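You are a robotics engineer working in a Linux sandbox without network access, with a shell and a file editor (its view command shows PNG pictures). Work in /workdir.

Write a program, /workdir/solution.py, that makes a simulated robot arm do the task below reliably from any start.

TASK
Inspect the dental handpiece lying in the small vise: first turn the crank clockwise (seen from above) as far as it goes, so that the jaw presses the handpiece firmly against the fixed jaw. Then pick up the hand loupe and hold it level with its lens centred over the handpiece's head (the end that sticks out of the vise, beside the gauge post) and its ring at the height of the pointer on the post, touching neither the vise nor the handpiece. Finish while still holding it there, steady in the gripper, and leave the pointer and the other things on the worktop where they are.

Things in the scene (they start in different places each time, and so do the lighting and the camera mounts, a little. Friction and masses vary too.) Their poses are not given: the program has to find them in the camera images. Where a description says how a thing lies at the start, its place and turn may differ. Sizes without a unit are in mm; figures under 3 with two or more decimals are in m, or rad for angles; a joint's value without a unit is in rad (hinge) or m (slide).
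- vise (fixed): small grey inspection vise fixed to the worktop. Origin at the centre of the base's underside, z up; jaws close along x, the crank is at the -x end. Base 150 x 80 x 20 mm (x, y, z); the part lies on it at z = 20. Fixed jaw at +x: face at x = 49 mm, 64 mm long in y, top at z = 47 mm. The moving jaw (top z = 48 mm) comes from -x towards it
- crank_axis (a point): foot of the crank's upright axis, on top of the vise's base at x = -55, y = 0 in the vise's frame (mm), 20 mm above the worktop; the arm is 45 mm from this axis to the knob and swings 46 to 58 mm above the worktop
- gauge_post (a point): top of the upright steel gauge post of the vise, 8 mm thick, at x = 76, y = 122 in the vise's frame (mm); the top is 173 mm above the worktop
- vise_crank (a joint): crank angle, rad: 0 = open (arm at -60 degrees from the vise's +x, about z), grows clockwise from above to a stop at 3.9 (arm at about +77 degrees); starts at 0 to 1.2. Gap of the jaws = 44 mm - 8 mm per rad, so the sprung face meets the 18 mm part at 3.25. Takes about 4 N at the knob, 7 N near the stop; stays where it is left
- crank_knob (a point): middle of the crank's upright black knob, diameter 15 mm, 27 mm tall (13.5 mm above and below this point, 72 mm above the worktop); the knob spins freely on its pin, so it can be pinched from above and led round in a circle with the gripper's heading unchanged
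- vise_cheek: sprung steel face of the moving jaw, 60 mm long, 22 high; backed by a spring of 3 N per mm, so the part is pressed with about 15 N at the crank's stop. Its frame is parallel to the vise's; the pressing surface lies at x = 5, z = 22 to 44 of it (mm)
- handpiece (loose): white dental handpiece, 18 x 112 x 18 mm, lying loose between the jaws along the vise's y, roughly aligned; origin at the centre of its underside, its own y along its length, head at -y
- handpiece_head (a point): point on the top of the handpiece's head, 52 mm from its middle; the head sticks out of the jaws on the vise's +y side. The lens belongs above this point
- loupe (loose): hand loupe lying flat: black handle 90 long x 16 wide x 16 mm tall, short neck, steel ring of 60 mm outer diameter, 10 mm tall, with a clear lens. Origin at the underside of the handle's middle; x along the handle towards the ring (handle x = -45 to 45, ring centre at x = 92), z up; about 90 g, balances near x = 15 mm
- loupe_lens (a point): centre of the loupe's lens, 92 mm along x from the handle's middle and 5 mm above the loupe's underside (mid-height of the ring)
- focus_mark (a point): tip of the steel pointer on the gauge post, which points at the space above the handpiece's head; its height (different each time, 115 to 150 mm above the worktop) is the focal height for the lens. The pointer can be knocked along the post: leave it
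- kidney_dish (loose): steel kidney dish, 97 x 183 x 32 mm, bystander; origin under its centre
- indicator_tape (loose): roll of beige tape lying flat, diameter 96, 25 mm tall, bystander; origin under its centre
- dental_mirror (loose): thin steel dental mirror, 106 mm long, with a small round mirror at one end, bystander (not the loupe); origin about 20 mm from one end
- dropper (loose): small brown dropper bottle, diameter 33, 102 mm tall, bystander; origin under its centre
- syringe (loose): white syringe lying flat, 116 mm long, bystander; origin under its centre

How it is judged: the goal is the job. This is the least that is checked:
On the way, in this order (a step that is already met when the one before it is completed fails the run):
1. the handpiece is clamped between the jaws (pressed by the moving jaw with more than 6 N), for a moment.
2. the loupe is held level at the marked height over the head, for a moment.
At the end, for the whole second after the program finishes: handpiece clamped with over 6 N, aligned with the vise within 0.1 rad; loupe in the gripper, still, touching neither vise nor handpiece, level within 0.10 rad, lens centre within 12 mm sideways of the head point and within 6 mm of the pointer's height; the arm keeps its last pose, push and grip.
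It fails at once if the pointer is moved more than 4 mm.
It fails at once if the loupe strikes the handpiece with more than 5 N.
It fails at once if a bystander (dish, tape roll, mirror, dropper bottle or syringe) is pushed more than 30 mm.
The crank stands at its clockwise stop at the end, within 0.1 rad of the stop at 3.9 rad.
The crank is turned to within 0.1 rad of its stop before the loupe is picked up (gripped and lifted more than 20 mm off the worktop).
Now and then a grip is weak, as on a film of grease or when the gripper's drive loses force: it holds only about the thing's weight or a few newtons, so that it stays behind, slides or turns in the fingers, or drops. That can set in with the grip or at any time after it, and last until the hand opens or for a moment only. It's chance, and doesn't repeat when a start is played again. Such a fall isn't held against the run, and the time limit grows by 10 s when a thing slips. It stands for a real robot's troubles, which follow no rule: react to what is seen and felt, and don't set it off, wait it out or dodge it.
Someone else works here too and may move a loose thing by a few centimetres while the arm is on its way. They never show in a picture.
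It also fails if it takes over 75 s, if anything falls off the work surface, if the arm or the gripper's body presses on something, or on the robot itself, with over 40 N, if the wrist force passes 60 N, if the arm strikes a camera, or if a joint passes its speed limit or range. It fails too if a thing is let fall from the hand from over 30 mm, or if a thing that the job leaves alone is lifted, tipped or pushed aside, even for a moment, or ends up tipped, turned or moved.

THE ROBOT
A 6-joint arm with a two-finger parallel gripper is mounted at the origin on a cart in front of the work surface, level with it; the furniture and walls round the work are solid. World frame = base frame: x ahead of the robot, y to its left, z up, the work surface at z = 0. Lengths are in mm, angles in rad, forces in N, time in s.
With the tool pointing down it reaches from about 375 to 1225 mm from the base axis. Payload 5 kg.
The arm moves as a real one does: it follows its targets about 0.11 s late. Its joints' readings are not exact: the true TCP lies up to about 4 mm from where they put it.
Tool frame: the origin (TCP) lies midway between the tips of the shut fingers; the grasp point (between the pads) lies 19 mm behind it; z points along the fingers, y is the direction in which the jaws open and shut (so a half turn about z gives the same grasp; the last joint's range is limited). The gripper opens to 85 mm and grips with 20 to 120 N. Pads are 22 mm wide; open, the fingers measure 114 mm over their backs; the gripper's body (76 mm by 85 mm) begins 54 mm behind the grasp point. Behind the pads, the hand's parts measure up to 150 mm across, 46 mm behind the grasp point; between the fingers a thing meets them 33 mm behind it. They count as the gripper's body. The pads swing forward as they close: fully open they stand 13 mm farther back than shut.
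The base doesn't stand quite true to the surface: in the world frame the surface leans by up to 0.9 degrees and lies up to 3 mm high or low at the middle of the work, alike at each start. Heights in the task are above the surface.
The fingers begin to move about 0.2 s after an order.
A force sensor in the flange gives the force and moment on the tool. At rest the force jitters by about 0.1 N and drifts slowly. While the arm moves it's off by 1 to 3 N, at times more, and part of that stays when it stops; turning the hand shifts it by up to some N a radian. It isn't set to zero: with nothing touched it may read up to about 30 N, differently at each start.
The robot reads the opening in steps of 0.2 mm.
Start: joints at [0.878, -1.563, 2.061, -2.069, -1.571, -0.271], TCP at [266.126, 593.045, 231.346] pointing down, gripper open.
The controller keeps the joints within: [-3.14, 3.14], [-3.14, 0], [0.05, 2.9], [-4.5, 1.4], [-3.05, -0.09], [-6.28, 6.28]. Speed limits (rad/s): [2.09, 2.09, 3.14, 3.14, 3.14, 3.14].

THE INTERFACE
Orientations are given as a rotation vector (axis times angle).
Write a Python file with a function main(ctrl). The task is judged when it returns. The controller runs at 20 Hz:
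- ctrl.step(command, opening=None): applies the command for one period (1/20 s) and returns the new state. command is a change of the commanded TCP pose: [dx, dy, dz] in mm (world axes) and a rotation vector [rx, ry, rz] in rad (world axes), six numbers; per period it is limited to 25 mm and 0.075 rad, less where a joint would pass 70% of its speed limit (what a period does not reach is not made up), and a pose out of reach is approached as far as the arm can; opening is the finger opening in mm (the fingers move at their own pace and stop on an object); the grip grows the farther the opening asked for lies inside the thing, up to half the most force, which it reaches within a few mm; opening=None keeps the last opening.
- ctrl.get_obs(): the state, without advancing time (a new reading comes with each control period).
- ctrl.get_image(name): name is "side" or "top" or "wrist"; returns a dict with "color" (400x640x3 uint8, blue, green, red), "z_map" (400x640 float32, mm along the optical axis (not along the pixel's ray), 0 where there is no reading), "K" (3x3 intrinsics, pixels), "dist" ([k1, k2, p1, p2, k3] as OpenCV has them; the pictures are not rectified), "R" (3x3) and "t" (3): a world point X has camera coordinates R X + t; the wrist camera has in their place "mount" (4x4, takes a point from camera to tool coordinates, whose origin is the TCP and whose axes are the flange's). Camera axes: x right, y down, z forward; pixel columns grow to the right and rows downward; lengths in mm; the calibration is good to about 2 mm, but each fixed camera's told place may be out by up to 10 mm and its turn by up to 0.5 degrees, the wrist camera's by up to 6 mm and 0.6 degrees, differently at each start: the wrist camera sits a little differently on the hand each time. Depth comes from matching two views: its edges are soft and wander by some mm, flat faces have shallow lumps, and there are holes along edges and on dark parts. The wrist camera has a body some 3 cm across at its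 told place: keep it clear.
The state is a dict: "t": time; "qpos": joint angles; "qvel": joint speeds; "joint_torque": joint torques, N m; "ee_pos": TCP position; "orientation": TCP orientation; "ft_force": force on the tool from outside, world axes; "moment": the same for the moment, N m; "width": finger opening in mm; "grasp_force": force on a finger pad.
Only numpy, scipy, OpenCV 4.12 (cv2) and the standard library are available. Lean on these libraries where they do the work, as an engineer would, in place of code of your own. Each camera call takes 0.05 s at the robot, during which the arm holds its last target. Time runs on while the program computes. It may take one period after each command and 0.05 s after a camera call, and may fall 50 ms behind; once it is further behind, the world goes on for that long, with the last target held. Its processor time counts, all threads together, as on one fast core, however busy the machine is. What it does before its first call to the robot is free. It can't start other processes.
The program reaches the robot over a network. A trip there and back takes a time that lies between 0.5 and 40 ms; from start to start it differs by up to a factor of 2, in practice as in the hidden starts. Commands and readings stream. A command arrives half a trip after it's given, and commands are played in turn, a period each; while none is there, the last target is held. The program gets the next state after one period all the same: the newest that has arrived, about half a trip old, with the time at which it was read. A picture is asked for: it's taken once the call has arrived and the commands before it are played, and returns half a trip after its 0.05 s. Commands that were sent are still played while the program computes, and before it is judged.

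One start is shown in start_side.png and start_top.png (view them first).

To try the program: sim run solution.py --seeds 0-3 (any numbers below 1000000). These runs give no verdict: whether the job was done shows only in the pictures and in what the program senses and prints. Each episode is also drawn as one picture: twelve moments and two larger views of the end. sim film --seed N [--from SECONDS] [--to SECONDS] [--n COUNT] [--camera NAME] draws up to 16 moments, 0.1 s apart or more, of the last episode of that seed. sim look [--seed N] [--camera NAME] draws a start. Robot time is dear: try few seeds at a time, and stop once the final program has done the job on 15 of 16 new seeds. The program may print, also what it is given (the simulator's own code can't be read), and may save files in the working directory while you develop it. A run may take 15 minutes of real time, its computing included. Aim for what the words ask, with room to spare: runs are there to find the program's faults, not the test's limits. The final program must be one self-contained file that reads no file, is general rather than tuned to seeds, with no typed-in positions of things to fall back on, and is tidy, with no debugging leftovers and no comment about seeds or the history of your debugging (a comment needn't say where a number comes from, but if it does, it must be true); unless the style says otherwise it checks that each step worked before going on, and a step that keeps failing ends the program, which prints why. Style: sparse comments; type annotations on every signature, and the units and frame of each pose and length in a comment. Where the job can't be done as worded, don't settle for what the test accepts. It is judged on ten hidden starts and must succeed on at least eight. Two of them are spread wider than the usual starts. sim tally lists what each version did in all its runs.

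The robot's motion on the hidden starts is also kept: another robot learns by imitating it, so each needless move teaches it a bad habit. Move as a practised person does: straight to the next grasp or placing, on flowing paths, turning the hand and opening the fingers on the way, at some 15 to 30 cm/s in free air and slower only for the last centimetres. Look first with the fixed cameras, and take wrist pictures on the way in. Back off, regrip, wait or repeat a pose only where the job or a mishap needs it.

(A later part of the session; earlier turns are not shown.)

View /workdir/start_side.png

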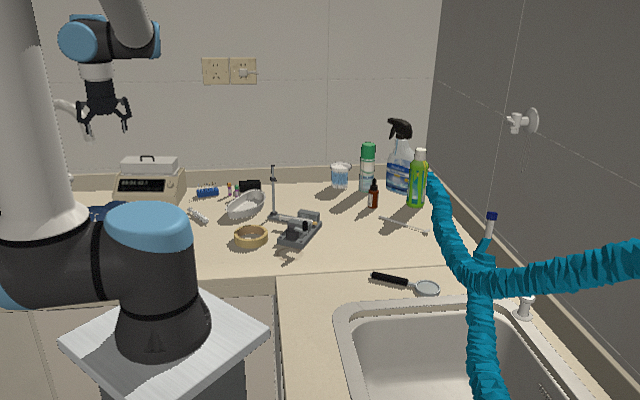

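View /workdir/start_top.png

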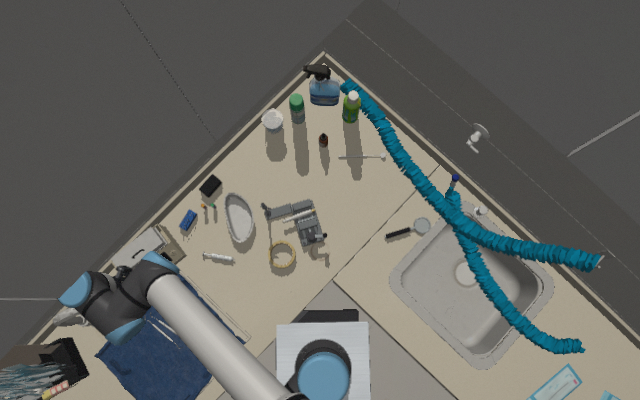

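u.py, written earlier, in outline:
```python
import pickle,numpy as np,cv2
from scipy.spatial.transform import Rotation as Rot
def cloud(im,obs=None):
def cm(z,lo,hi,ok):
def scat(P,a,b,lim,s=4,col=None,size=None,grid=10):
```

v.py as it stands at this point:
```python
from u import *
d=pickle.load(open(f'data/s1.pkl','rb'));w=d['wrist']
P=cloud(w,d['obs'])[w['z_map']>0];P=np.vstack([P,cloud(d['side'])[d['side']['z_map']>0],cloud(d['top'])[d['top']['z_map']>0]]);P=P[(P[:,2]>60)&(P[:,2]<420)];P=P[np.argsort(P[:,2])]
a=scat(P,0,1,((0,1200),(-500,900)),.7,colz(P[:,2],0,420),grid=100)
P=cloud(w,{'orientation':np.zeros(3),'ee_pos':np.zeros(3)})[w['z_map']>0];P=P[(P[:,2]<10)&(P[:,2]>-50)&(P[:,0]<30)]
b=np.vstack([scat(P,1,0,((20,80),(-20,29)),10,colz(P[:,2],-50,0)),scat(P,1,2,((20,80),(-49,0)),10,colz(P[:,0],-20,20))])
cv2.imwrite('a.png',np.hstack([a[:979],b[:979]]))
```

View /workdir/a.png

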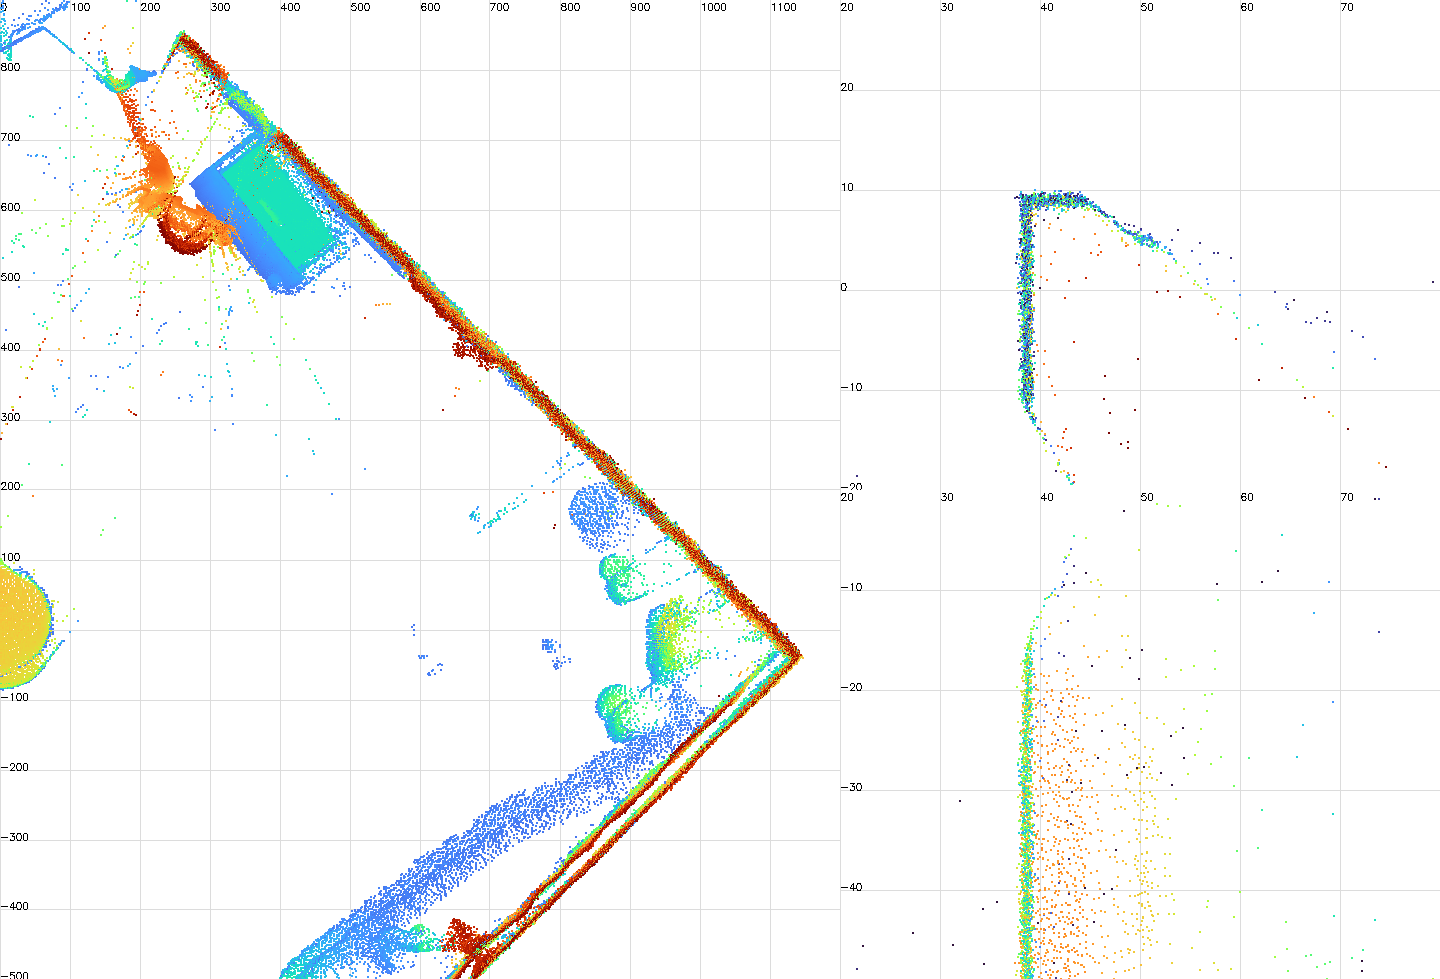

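```bash
cd /workdir; cat > base.py <<'E'
import pickle
from dataclasses import dataclass
import cv2, numpy as np
from scipy import ndimage
from scipy.spatial.transform import Rotation
def unit(a): return np.array([np.cos(a),np.sin(a)])
def rot2(a): return np.array([[np.cos(a),-np.sin(a)],[np.sin(a),np.cos(a)]])
def cloud(im):
    v,u=np.mgrid[:400,:640]
    n=cv2.undistortPoints(np.stack([u,v],-1).reshape(-1,1,2).astype(np.float32),im['K'],im['dist']).reshape(400,640,2)
    P=np.dstack([n,np.ones((400,640))])*im['z_map'][...,None]
    return (P-im['t'])@im['R']
def coarse(im):
    P=cloud(im);ok=(im['z_map']>0)&(P[...,0]>250)&(P[...,0]<1000)&(abs(P[...,1])<500)
    Q=P[ok];A=np.c_[Q[:,:2],np.ones(len(Q))];c=np.zeros(3)
    for tol in(30,12,6,5):
        k=abs(Q[:,2]-A@c)<tol;c=np.linalg.lstsq(A[k],Q[k,2],rcond=None)[0]
    h=P[...,2]-P[...,:2]@c[:2]-c[2]
    m=(ok&(h>14)&(h<70)).astype(np.uint8);m=cv2.morphologyEx(cv2.morphologyEx(m,cv2.MORPH_CLOSE,np.ones((2,2))),cv2.MORPH_OPEN,cv2.getStructuringElement(2,(9,9)))
    n,l=cv2.connectedComponents(m);best=None
    for i in range(1,n):
        (x,y),(a,b),t=cv2.minAreaRect(P[(l==i)&ok][:,:2].astype(np.float32));t=np.radians(t)+(np.pi/2 if b>a else 0)
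        e=abs(max(a,b)-150)+abs(min(a,b)-80)
        if best is None or e<best[0]:best=(e,np.array([x,y]),(t+np.pi/2)%np.pi-np.pi/2)
    g=im['color'].max(2);n,l=cv2.connectedComponents((g<75).astype(np.uint8));bl=None
    for i in range(1,n):
        k=(l==i)&ok
        if k.sum()<30:continue
        (x,y),(a,b),t=cv2.minAreaRect(P[k][:,:2].astype(np.float32));t=np.radians(t)+(np.pi/2 if b>a else 0)
        e=abs(max(a,b)-90)+2*abs(min(a,b)-16)
        if bl is None or e<bl[0]:bl=(e,np.array([x,y]),(t+np.pi/2)%np.pi-np.pi/2)
    return best,bl,c
def main(ctrl):
    d={n:ctrl.get_image(n) for n in ("top","side","wrist")};o=d['obs']=ctrl.get_obs()
    v,l,c=coarse(d['top']);print(v,l,c);d['v']=v;d['l']=l
    R=Rotation.from_rotvec(o['orientation']).as_matrix();cur=np.r_[o['ee_pos'],np.arctan2(R[1,0],R[0,0])]
    d['pics']=[];d['log']=[]
    def snap():
        a=ctrl.get_obs();im=ctrl.get_image('wrist');b=ctrl.get_obs();d['pics'].append((im,a,b));d['log'].append(b)
    def go(p,n,op=None,at=()):
        nonlocal cur
        s=cur.copy()
        for i in range(1,n+1):
            u=i/n;q=s+(p-s)*u*u*(3-2*u);e=q-cur;cur=q
            d['log'].append(dict(ctrl.step([*e[:3],0,0,e[3]],op),cmd=q))
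            if i in at:snap()
        for i in range(6):d['log'].append(dict(ctrl.step([0]*6),cmd=cur))
        snap()
    V=lambda x,y,z,a:np.r_[v[1]+rot2(v[2])@[x,y],z,v[2]+a]
    go(V(-50,40,230,0.3),55,45,(38,44))
    go(V(-50,-30,140,0.3),20,None,(10,))
    go(V(-45,30,110,0.3),15)
    go(V(-37,60,200,0),20)
    go(V(-37,60,135,0),15,16)
    go(V(40,-20,135,1.57),35,16)
    go(np.r_[l[1],140,l[2]],55,45)
    go(np.r_[l[1],40,l[2]],20,45)
    pickle.dump(d,open("data/e_%08.3f.pkl"%abs(d['top']['t'][0]),"wb"))
if __name__=='__main__':
    for i in range(8):print(coarse(pickle.load(open(f'data/s{i}.pkl','rb'))['top']))
E
python3 base.py
```

```text
((13.085289001464844, array([561.89483643,  45.22685242]), np.float64(-0.29656096371768115)), (8.937141418457031, array([ 600.3414917 , -195.84957886]), np.float64(1.0915459744071967)), array([-8.69158415e-03,  5.60518070e-03,  7.53343670e+00]))
((14.926490783691406, array([640.62298584,  27.8081665 ]), np.float64(0.3732180583247946)), (3.9076614379882812, array([ 616.65222168, -242.52737427]), np.float64(0.20252749201185738)), array([-0.0059807 ,  0.01366442,  2.66662358]))
((20.22136688232422, array([508.68780518, -72.5422821 ]), np.float64(-0.2836391729505623)), (4.3989715576171875, array([ 567.90124512, -199.47470093]), np.float64(-0.30979793959981095)), array([-2.47151516e-03,  9.30044184e-03,  8.78912950e+00]))
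((2.1393280029296875, array([593.21051025,  54.9008255 ]), np.float64(0.058765112876606684)), (2.167316436767578, array([ 577.14373779, -198.87466431]), np.float64(-0.5892193977529878)), array([-1.06746690e-02,  2.07291057e-03,  6.13501674e+00]))
((9.9310302734375, array([605.31292725,  15.52448273]), np.float64(-0.3419297770999439)), (5.975202560424805, array([ 570.26605225, -119.57272339]), np.float64(-0.30897435703270393)), array([-0.00851828,  0.00727307, -5.39149642]))
((5.7596893310546875, array([549.97094727, -43.55835342]), np.float64(-0.16800245473239528)), (4.372426986694336, array([ 440.84423828, -160.88691711]), np.float64(-0.25870546040274967)), array([-0.00765631,  0.00818428, -0.30320133]))
((11.373703002929688, array([529.17828369,  89.96920013]), np.float64(-0.04402644703480796)), (4.811708450317383, array([ 586.80419922, -249.44058228]), np.float64(-1.0137940542759516)), array([-4.60864421e-03,  2.88714345e-03,  4.00475543e+00]))
((13.990310668945312, array([562.949646  ,   3.72505569]), np.float64(-0.15105702703232993)), (3.3722381591796875, array([ 499.93811035, -178.56182861]), np.float64(0.7158782073536929)), array([ 0.00146751,  0.00788007, -0.28388379]))
```

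```bash
cd /workdir; time sim run base.py --seeds 0-3; i=0; for k in 0024.646 0024.409 0031.470 0014.688; do mv data/e_$k.pkl data/e$i.pkl; i=$((i+1)); done
cat > v.py <<'E'
from u import *
d=pickle.load(open(f'data/e0.pkl','rb'))
ims=[p[0]['color'] for p in d['pics']];ims.append(ims[-1]*0)
for p in d['pics']:print(p[1]['t'],p[2]['t'],p[1]['ee_pos'],p[2]['ee_pos'],p[0].keys())
cv2.imwrite('a.png',np.vstack([np.hstack(ims[i:i+3]) for i in(0,3,6,9)]))
ims=[cm(cloud(p[0],p[2])[...,2],-10,190,p[0]['z_map']>0) for p in d['pics']];ims.append(ims[-1]*0)
cv2.imwrite('b.png',np.vstack([np.hstack(ims[i:i+3]) for i in(0,3,6,9)]))
E
python3 v.py
```

View /workdir/a.png

View /workdir/b.png

```text
seed 0: ran (16.6 s, 0.07 s of it while the program computed)
  peaks (forces smoothed over 0.04 s; joint_speed as a share of its limit): {'wrist_N': 2.84, 'joint_speed': 0.47}
  printed:
    (13.085289001464844, array([561.89483643,  45.22685242]), np.float64(-0.29656096371768115)) (8.937141418457031, array([ 600.3414917 , -195.84957886]), np.float64(1.0915459744071967)) [-8.69158415e-03  5.60518070e-03  7.53343670e+00]
seed 1: ran (16.72 s, 0.2 s of it while the program computed)
  peaks (forces smoothed over 0.04 s; joint_speed as a share of its limit): {'wrist_N': 3.2, 'joint_speed': 0.44}
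  printed:
    (14.926490783691406, array([640.62298584,  27.8081665 ]), np.float64(0.3732180583247946)) (3.9076614379882812, array([ 616.65222168, -242.52737427]), np.float64(0.20252749201185738)) [-0.0059807   0.01366442  2.66662358]
seed 2: ran (16.82 s, 0.19 s of it while the program computed)
  peaks (forces smoothed over 0.04 s; joint_speed as a share of its limit): {'wrist_N': 3.29, 'joint_speed': 0.46}; upsets: ['loupe was moved 19 mm at 10.0 s']
  printed:
    (20.22136688232422, array([508.68780518, -72.5422821 ]), np.float64(-0.2836391729505623)) (4.3989715576171875, array([ 567.90124512, -199.47470093]), np.float64(-0.30979793959981095)) [-2.47151516e-03  9.30044184e-03  8.78912950e+00]
seed 3: ran (16.7 s, 0.1 s of it while the program computed)
  peaks (forces smoothed over 0.04 s; joint_speed as a share of its limit): {'wrist_N': 2.93, 'joint_speed': 0.45}; upsets: ['loupe was moved 25 mm at 4.4 s']
  printed:
    (2.1393280029296875, array([593.21051025,  54.9008255 ]), np.float64(0.058765112876606684)) (2.167316436767578, array([ 577.14373779, -198.87466431]), np.float64(-0.5892193977529878)) [-1.06746690e-02  2.07291057e-03  6.13501674e+00]
seed 0 drawn, picture: /workdir/pics/film_12_0.png
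seed 1 drawn, picture: /workdir/pics/film_12_1.png
seed 2 drawn, picture: /workdir/pics/film_12_2.png
seed 3 drawn, picture: /workdir/pics/film_12_3.png
4 run
2.1833 2.2583 [450.729 241.821 230.425] [460.048 224.011 230.375] dict_keys(['color', 'z_map', 'K', 'dist', 'mount'])
2.5583 2.6333 [486.189 173.967 230.196] [493.572 159.894 230.181] dict_keys(['color', 'z_map', 'K', 'dist', 'mount'])
3.4833 3.5583 [525.768  98.095 229.993] [525.768  98.089 229.992] dict_keys(['color', 'z_map', 'K', 'dist', 'mount'])
4.0583 4.1333 [519.503  76.974 201.728] [517.301  69.999 192.248] dict_keys(['color', 'z_map', 'K', 'dist', 'mount'])
4.9333 5.0083 [505.297  31.157 139.992] [505.308  31.147 139.995] dict_keys(['color', 'z_map', 'K', 'dist', 'mount'])
6.0583 6.1333 [527.605  87.064 109.989] [527.62   87.076 109.991] dict_keys(['color', 'z_map', 'K', 'dist', 'mount'])
7.4333 7.5083 [544.063 113.419 200.008] [544.051 113.421 200.002] dict_keys(['color', 'z_map', 'K', 'dist', 'mount'])
8.5583 8.6417 [544.017 113.421 134.984] [544.041 113.419 134.991] dict_keys(['color', 'z_map', 'K', 'dist', 'mount'])
10.6917 10.775 [594.306  14.41  134.997] [594.307  14.41  134.997] dict_keys(['color', 'z_map', 'K', 'dist', 'mount'])
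13.825 13.9083 [ 600.341 -195.85   139.994] [ 600.345 -195.851  140.   ] dict_keys(['color', 'z_map', 'K', 'dist', 'mount'])
15.2083 15.2917 [ 600.319 -195.837   39.98 ] [ 600.337 -195.847   39.988] dict_keys(['color', 'z_map', 'K', 'dist', 'mount'])

real	0m22.647s
user	0m0.025s
sys	0m0.000s
```

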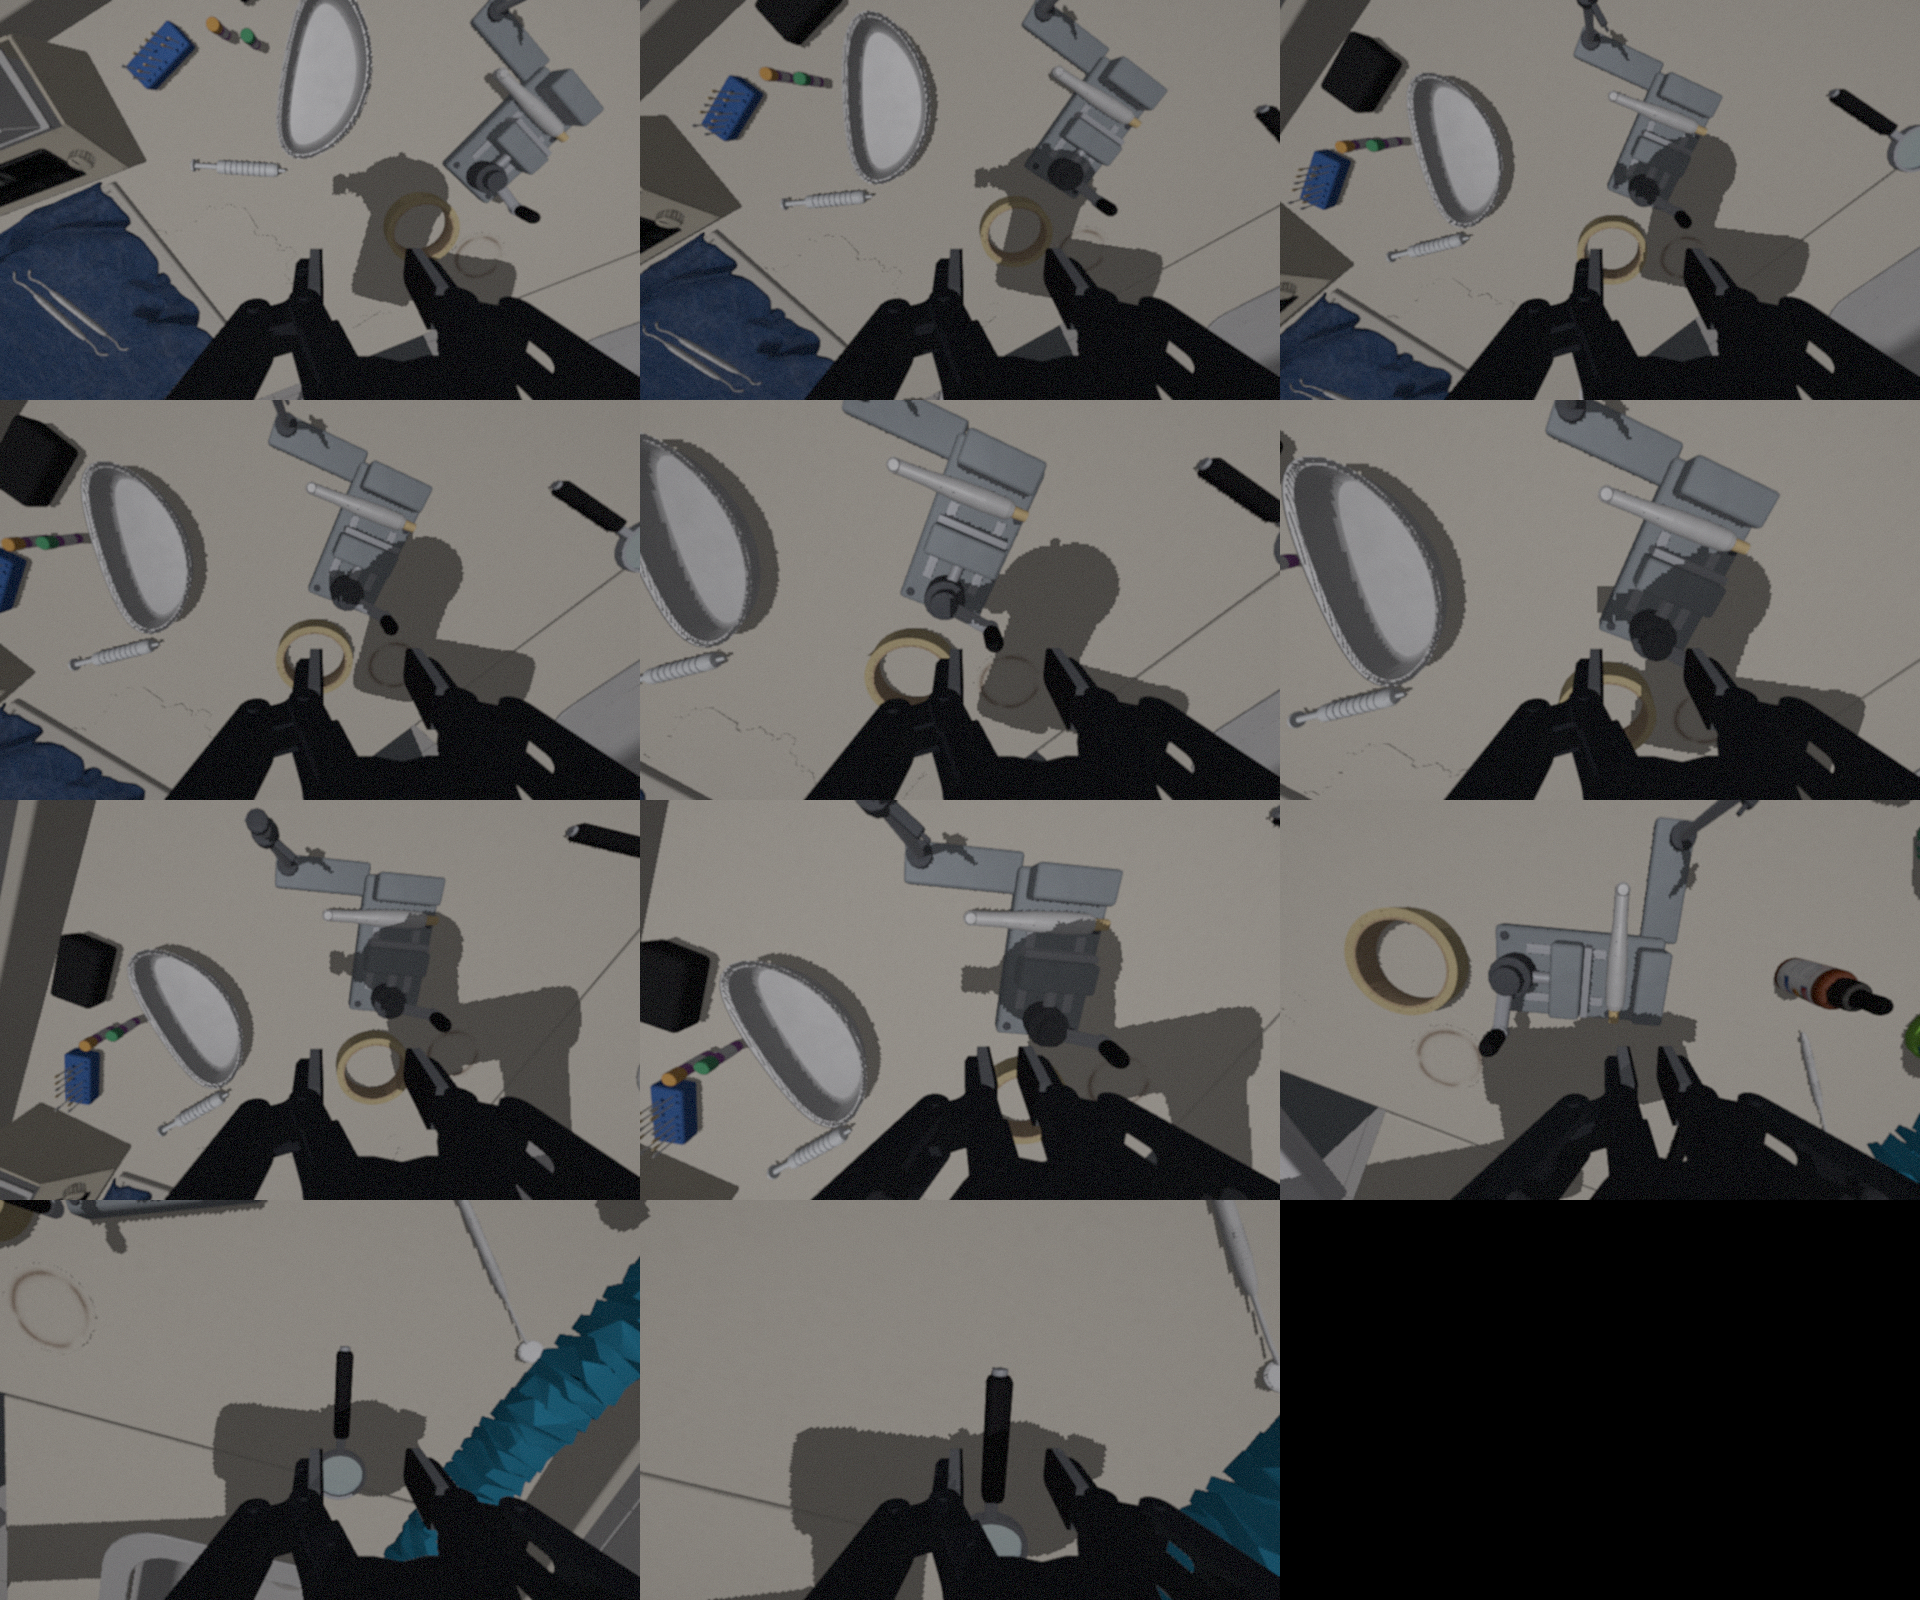

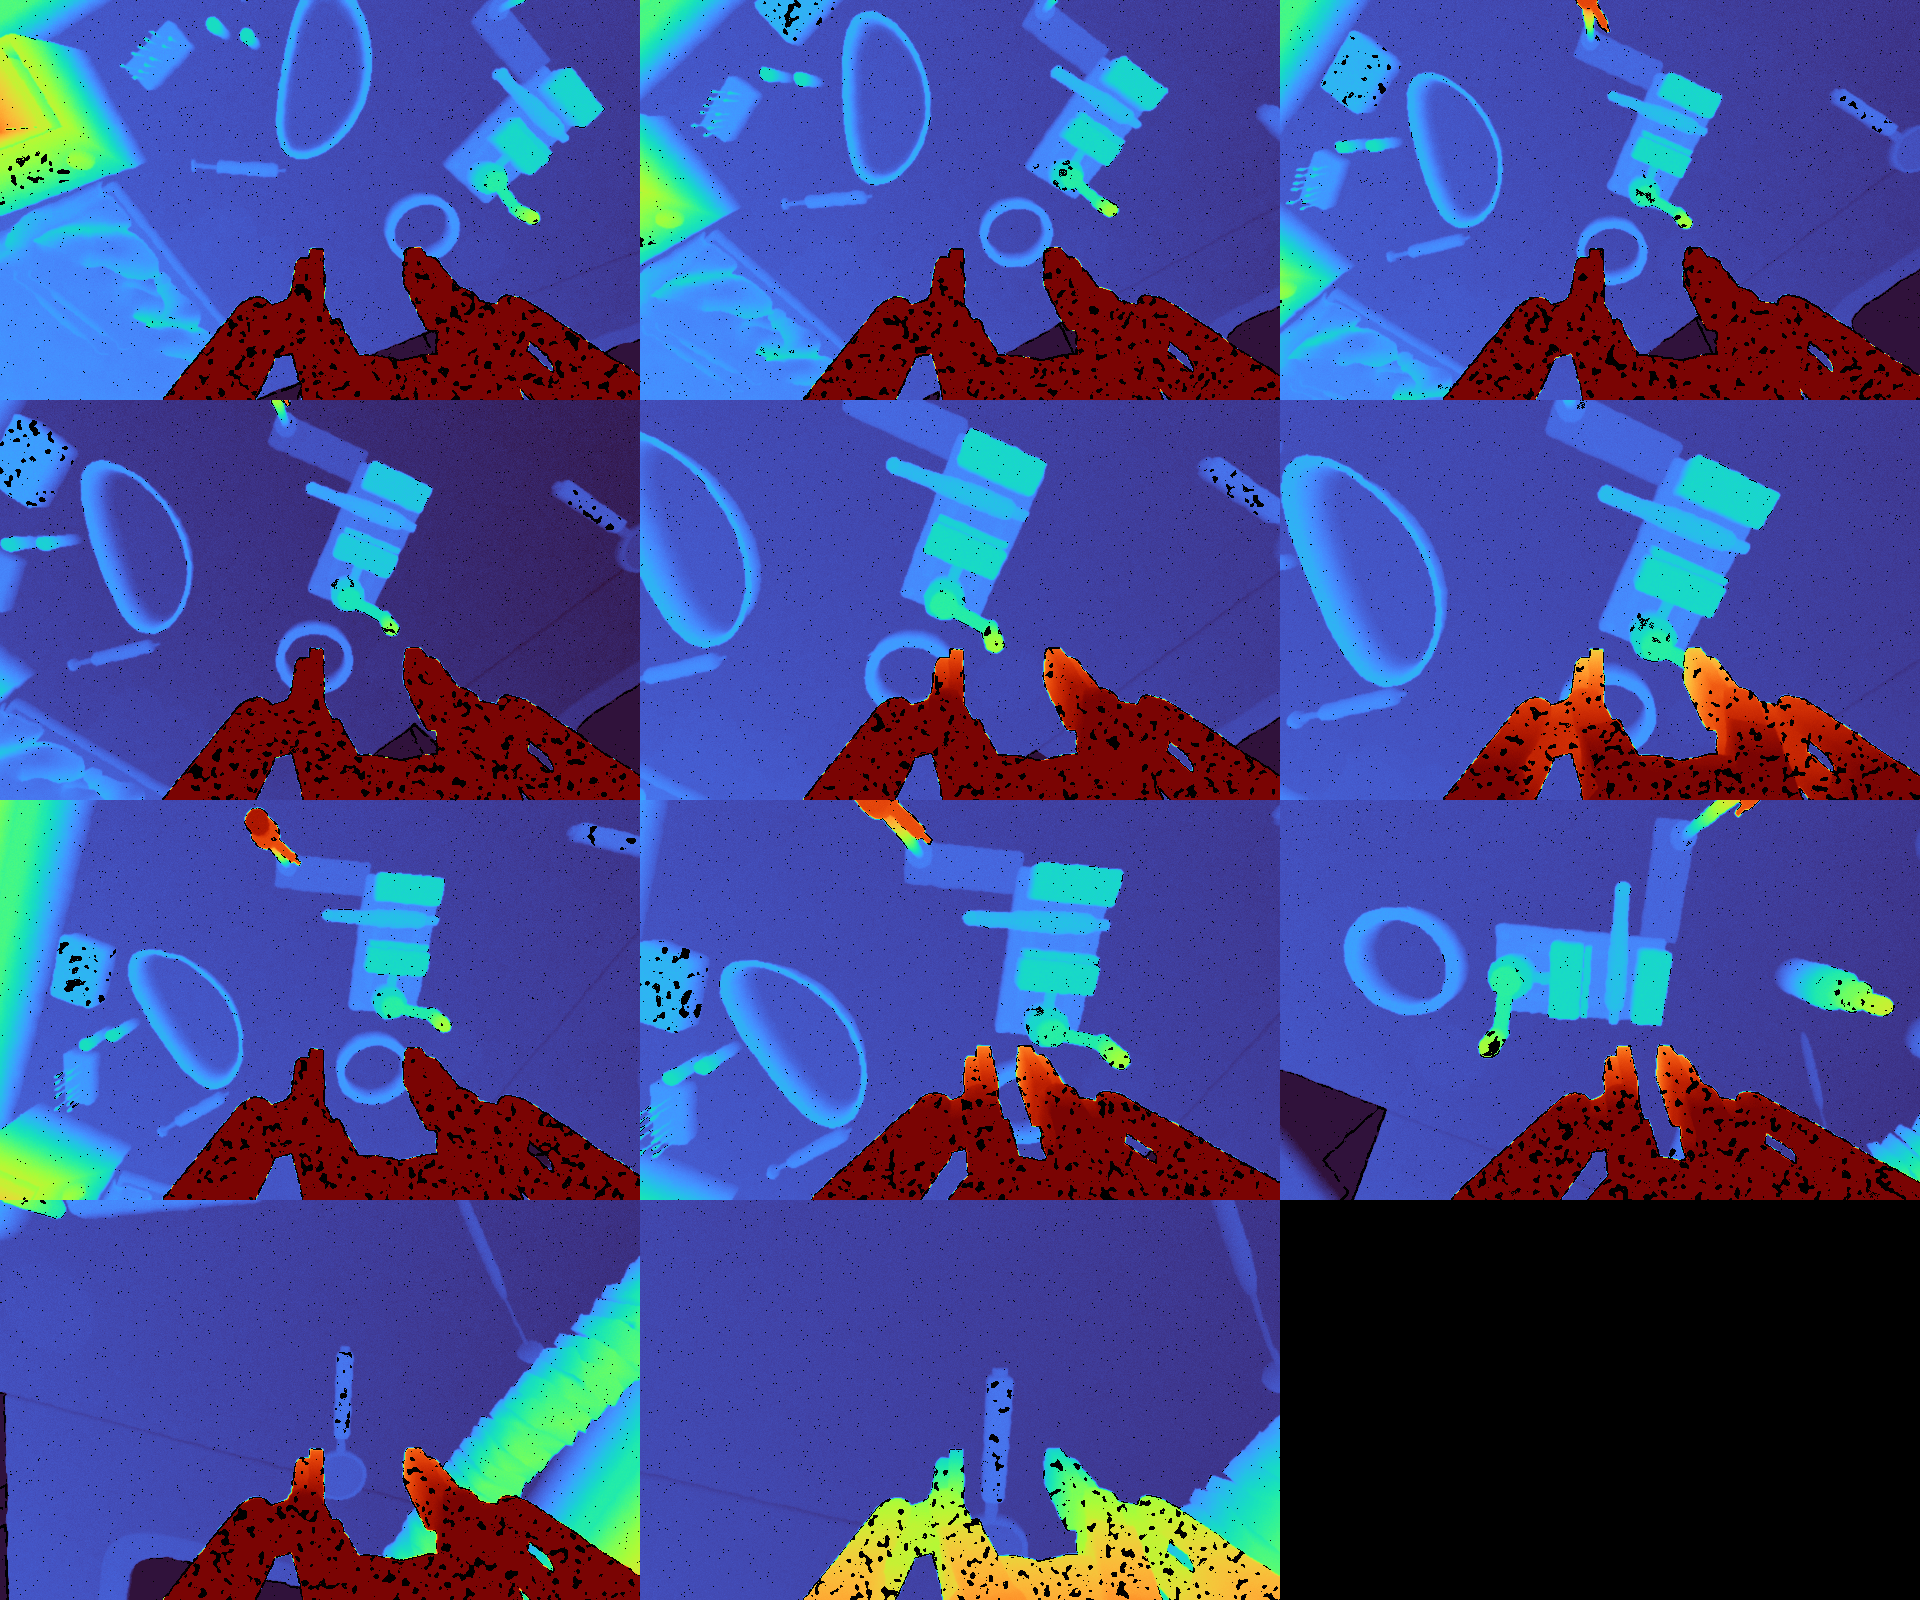

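```bash
cd /workdir; cat >> u.py <<'E'
def plane(Q):
    A=np.c_[Q[:,:2],np.ones(len(Q))];c=np.zeros(3)
    for tol in(20,8,4,2.5):
        k=abs(Q[:,2]-A@c)<tol;c=np.linalg.lstsq(A[k],Q[k,2],rcond=None)[0]
    return c
def rot2(a): return np.array([[np.cos(a),-np.sin(a)],[np.sin(a),np.cos(a)]])
E
cat > v.py <<'E'
from u import *
rows=[]
for s in range(4):
  d=pickle.load(open(f'data/e{s}.pkl','rb'));v=d['v'];print(s)
  for i,(im,a,b) in enumerate(d['pics'][:9]):
    out=[]
    for o in (a,b):
        P=cloud(im,o)[im['z_map']>0];c=plane(P[np.hypot(*(P[:,:2]-v[1]).T)<220]);P[:,2]-=P[:,:2]@c[:2]+c[2]
        P[:,:2]=(P[:,:2]-v[1])@rot2(v[2])
        J=P[(abs(P[:,2]-47)<3)&(P[:,0]>35)&(P[:,0]<110)&(abs(P[:,1])<60)]
        out.append(np.r_[J.mean(0),c@[*v[1],1]])
    print(i,*out,c[:2]*1000,round(b['t']-a['t'],3))
    if i==6:
        P[:,:2]-=J.mean(0)[:2]-[65,0];P=P[P[:,2]<185];P=P[np.argsort(P[:,2])]
        A=scat(P,0,1,((-100,100),(-60,140)),3,colz(P[:,2],0,90),grid=20)
        Q=P[np.hypot(P[:,0]-76,P[:,1]-122)<60].copy();Q[:,:2]=(Q[:,:2]-[76,122])@rot2(np.arctan2(-50,-36))
        Q=Q[Q[:,2]>90]
        rows.append(np.hstack([A,scat(Q,0,2,((-25,50),(110,185)),8),scat(Q,0,1,((-25,50),(-35,40)),8,colz(Q[:,2],100,180))]))
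cv2.imwrite('a.png',np.vstack(rows[:3]))
E
python3 v.py
```

View /workdir/a.png

```text
0
0 [53.399  4.579 46.936  2.906] [ 61.12  -18.59   46.918   3.183] [-8.77  12.677] 0.075
1 [52.82   2.045 47.038  3.325] [ 60.701 -14.501  47.018   3.573] [-7.937 12.703] 0.075
2 [55.976 -4.362 46.955  3.972] [55.977 -4.371 46.955  3.971] [-6.766 12.498] 0.075
3 [56.101 -2.282 47.056  7.045] [56.006 -9.599 47.053 -2.369] [-7.429 12.465] 0.075
4 [56.413 -5.647 47.088  4.075] [56.431 -5.65  47.088  4.082] [-7.67  11.995] 0.075
5 [56.739 -4.472 47.042  3.716] [56.751 -4.46  47.042  3.72 ] [-6.931 12.497] 0.075
6 [56.315 -3.377 47.103  3.861] [56.288 -3.389 47.103  3.854] [-4.271 13.065] 0.075
7 [56.657 -3.947 47.076  3.678] [56.688 -3.941 47.076  3.688] [-4.137 13.128] 0.083
8 [60.086 -5.721 47.018  4.319] [60.085 -5.717 47.018  4.318] [-13.31    2.901] 0.083
1
0 [ 62.42  -10.578  47.062   2.417] [ 61.826 -31.783  47.077   2.605] [-7.713  3.713] 0.075
1 [ 61.74  -12.093  47.09    2.3  ] [ 62.467 -30.621  47.118   2.413] [-8.006  3.513] 0.083
2 [ 62.022 -19.818  47.076   2.293] [ 62.027 -19.825  47.076   2.303] [-8.011  3.458] 0.075
3 [ 62.019 -17.499  47.07    5.269] [ 61.941 -24.781  47.069  -4.162] [-8.412  3.431] 0.075
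4 [ 62.278 -20.379  47.119   2.125] [ 62.299 -20.391  47.119   2.134] [-8.227  3.155] 0.083
5 [ 62.657 -19.114  47.094   2.219] [ 62.665 -19.118  47.094   2.218] [-8.069  3.434] 0.075
6 [ 64.054 -19.011  47.067   2.331] [ 64.026 -19.01   47.067   2.32 ] [-7.708  4.819] 0.075
7 [ 64.189 -18.934  47.123   2.271] [ 64.209 -18.942  47.123   2.279] [-7.756  4.888] 0.075
8 [ 61.483 -24.302  47.023   2.454] [ 61.484 -24.3    47.023   2.454] [-4.768 -0.581] 0.083
2
0 [49.108 10.33  46.98   3.738] [ 55.235 -20.197  46.98    3.678] [-3.455 -0.574] 0.083
1 [47.765  9.453 46.995  2.995] [ 55.954 -14.665  46.987   2.957] [-4.628 -1.217] 0.092
2 [52.182 -2.114 46.985  2.318] [52.185 -2.12  46.985  2.322] [-5.577 -1.535] 0.083
3 [52.049  0.306 46.947  6.048] [51.954 -7.791 46.948 -4.492] [-6.295 -1.391] 0.083
4 [52.456 -3.429 47.01   1.465] [52.476 -3.435 47.01   1.467] [-6.471 -1.764] 0.083
5 [52.341 -1.731 46.997  1.806] [52.358 -1.727 46.997  1.811] [-5.775 -1.556] 0.083
6 [52.005 -1.301 46.998  2.287] [51.972 -1.307 46.998  2.282] [-6.924 -0.99 ] 0.083
7 [52.07  -0.682 46.996  2.064] [52.1   -0.681 46.996  2.071] [-6.774 -1.05 ] 0.083
8 [57.319 -2.989 46.881  1.332] [57.32  -2.987 46.881  1.336] [-0.882  1.184] 0.083
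3
0 [62.561 23.937 46.995  4.762] [66.96  -2.586 46.99   4.932] [-8.532  6.686] 0.083
1 [62.24  21.496 46.997  4.77 ] [67.492  1.34  46.988  4.949] [-8.94  6.86] 0.083
2 [65.233 11.602 46.955  5.098] [65.236 11.595 46.955  5.1  ] [-8.798  6.903] 0.083
3 [65.208 14.564 46.995  8.974] [65.126  6.464 46.995 -1.469] [-9.51   6.842] 0.083
4 [65.416 10.472 47.008  4.793] [65.435 10.464 47.008  4.801] [-9.083  6.536] 0.083
5 [65.825 11.972 46.994  4.686] [65.843 11.98  46.993  4.693] [-8.98  6.86] 0.083
6 [66.072 11.306 46.963  5.014] [66.037 11.297 46.963  5.003] [-7.397  8.487] 0.083
7 [66.197 11.426 47.007  4.765] [66.227 11.425 47.007  4.774] [-7.366  8.512] 0.083
8 [64.976 11.915 46.967  5.056] [64.974 11.917 46.967  5.059] [-8.378 -0.71 ] 0.083
```

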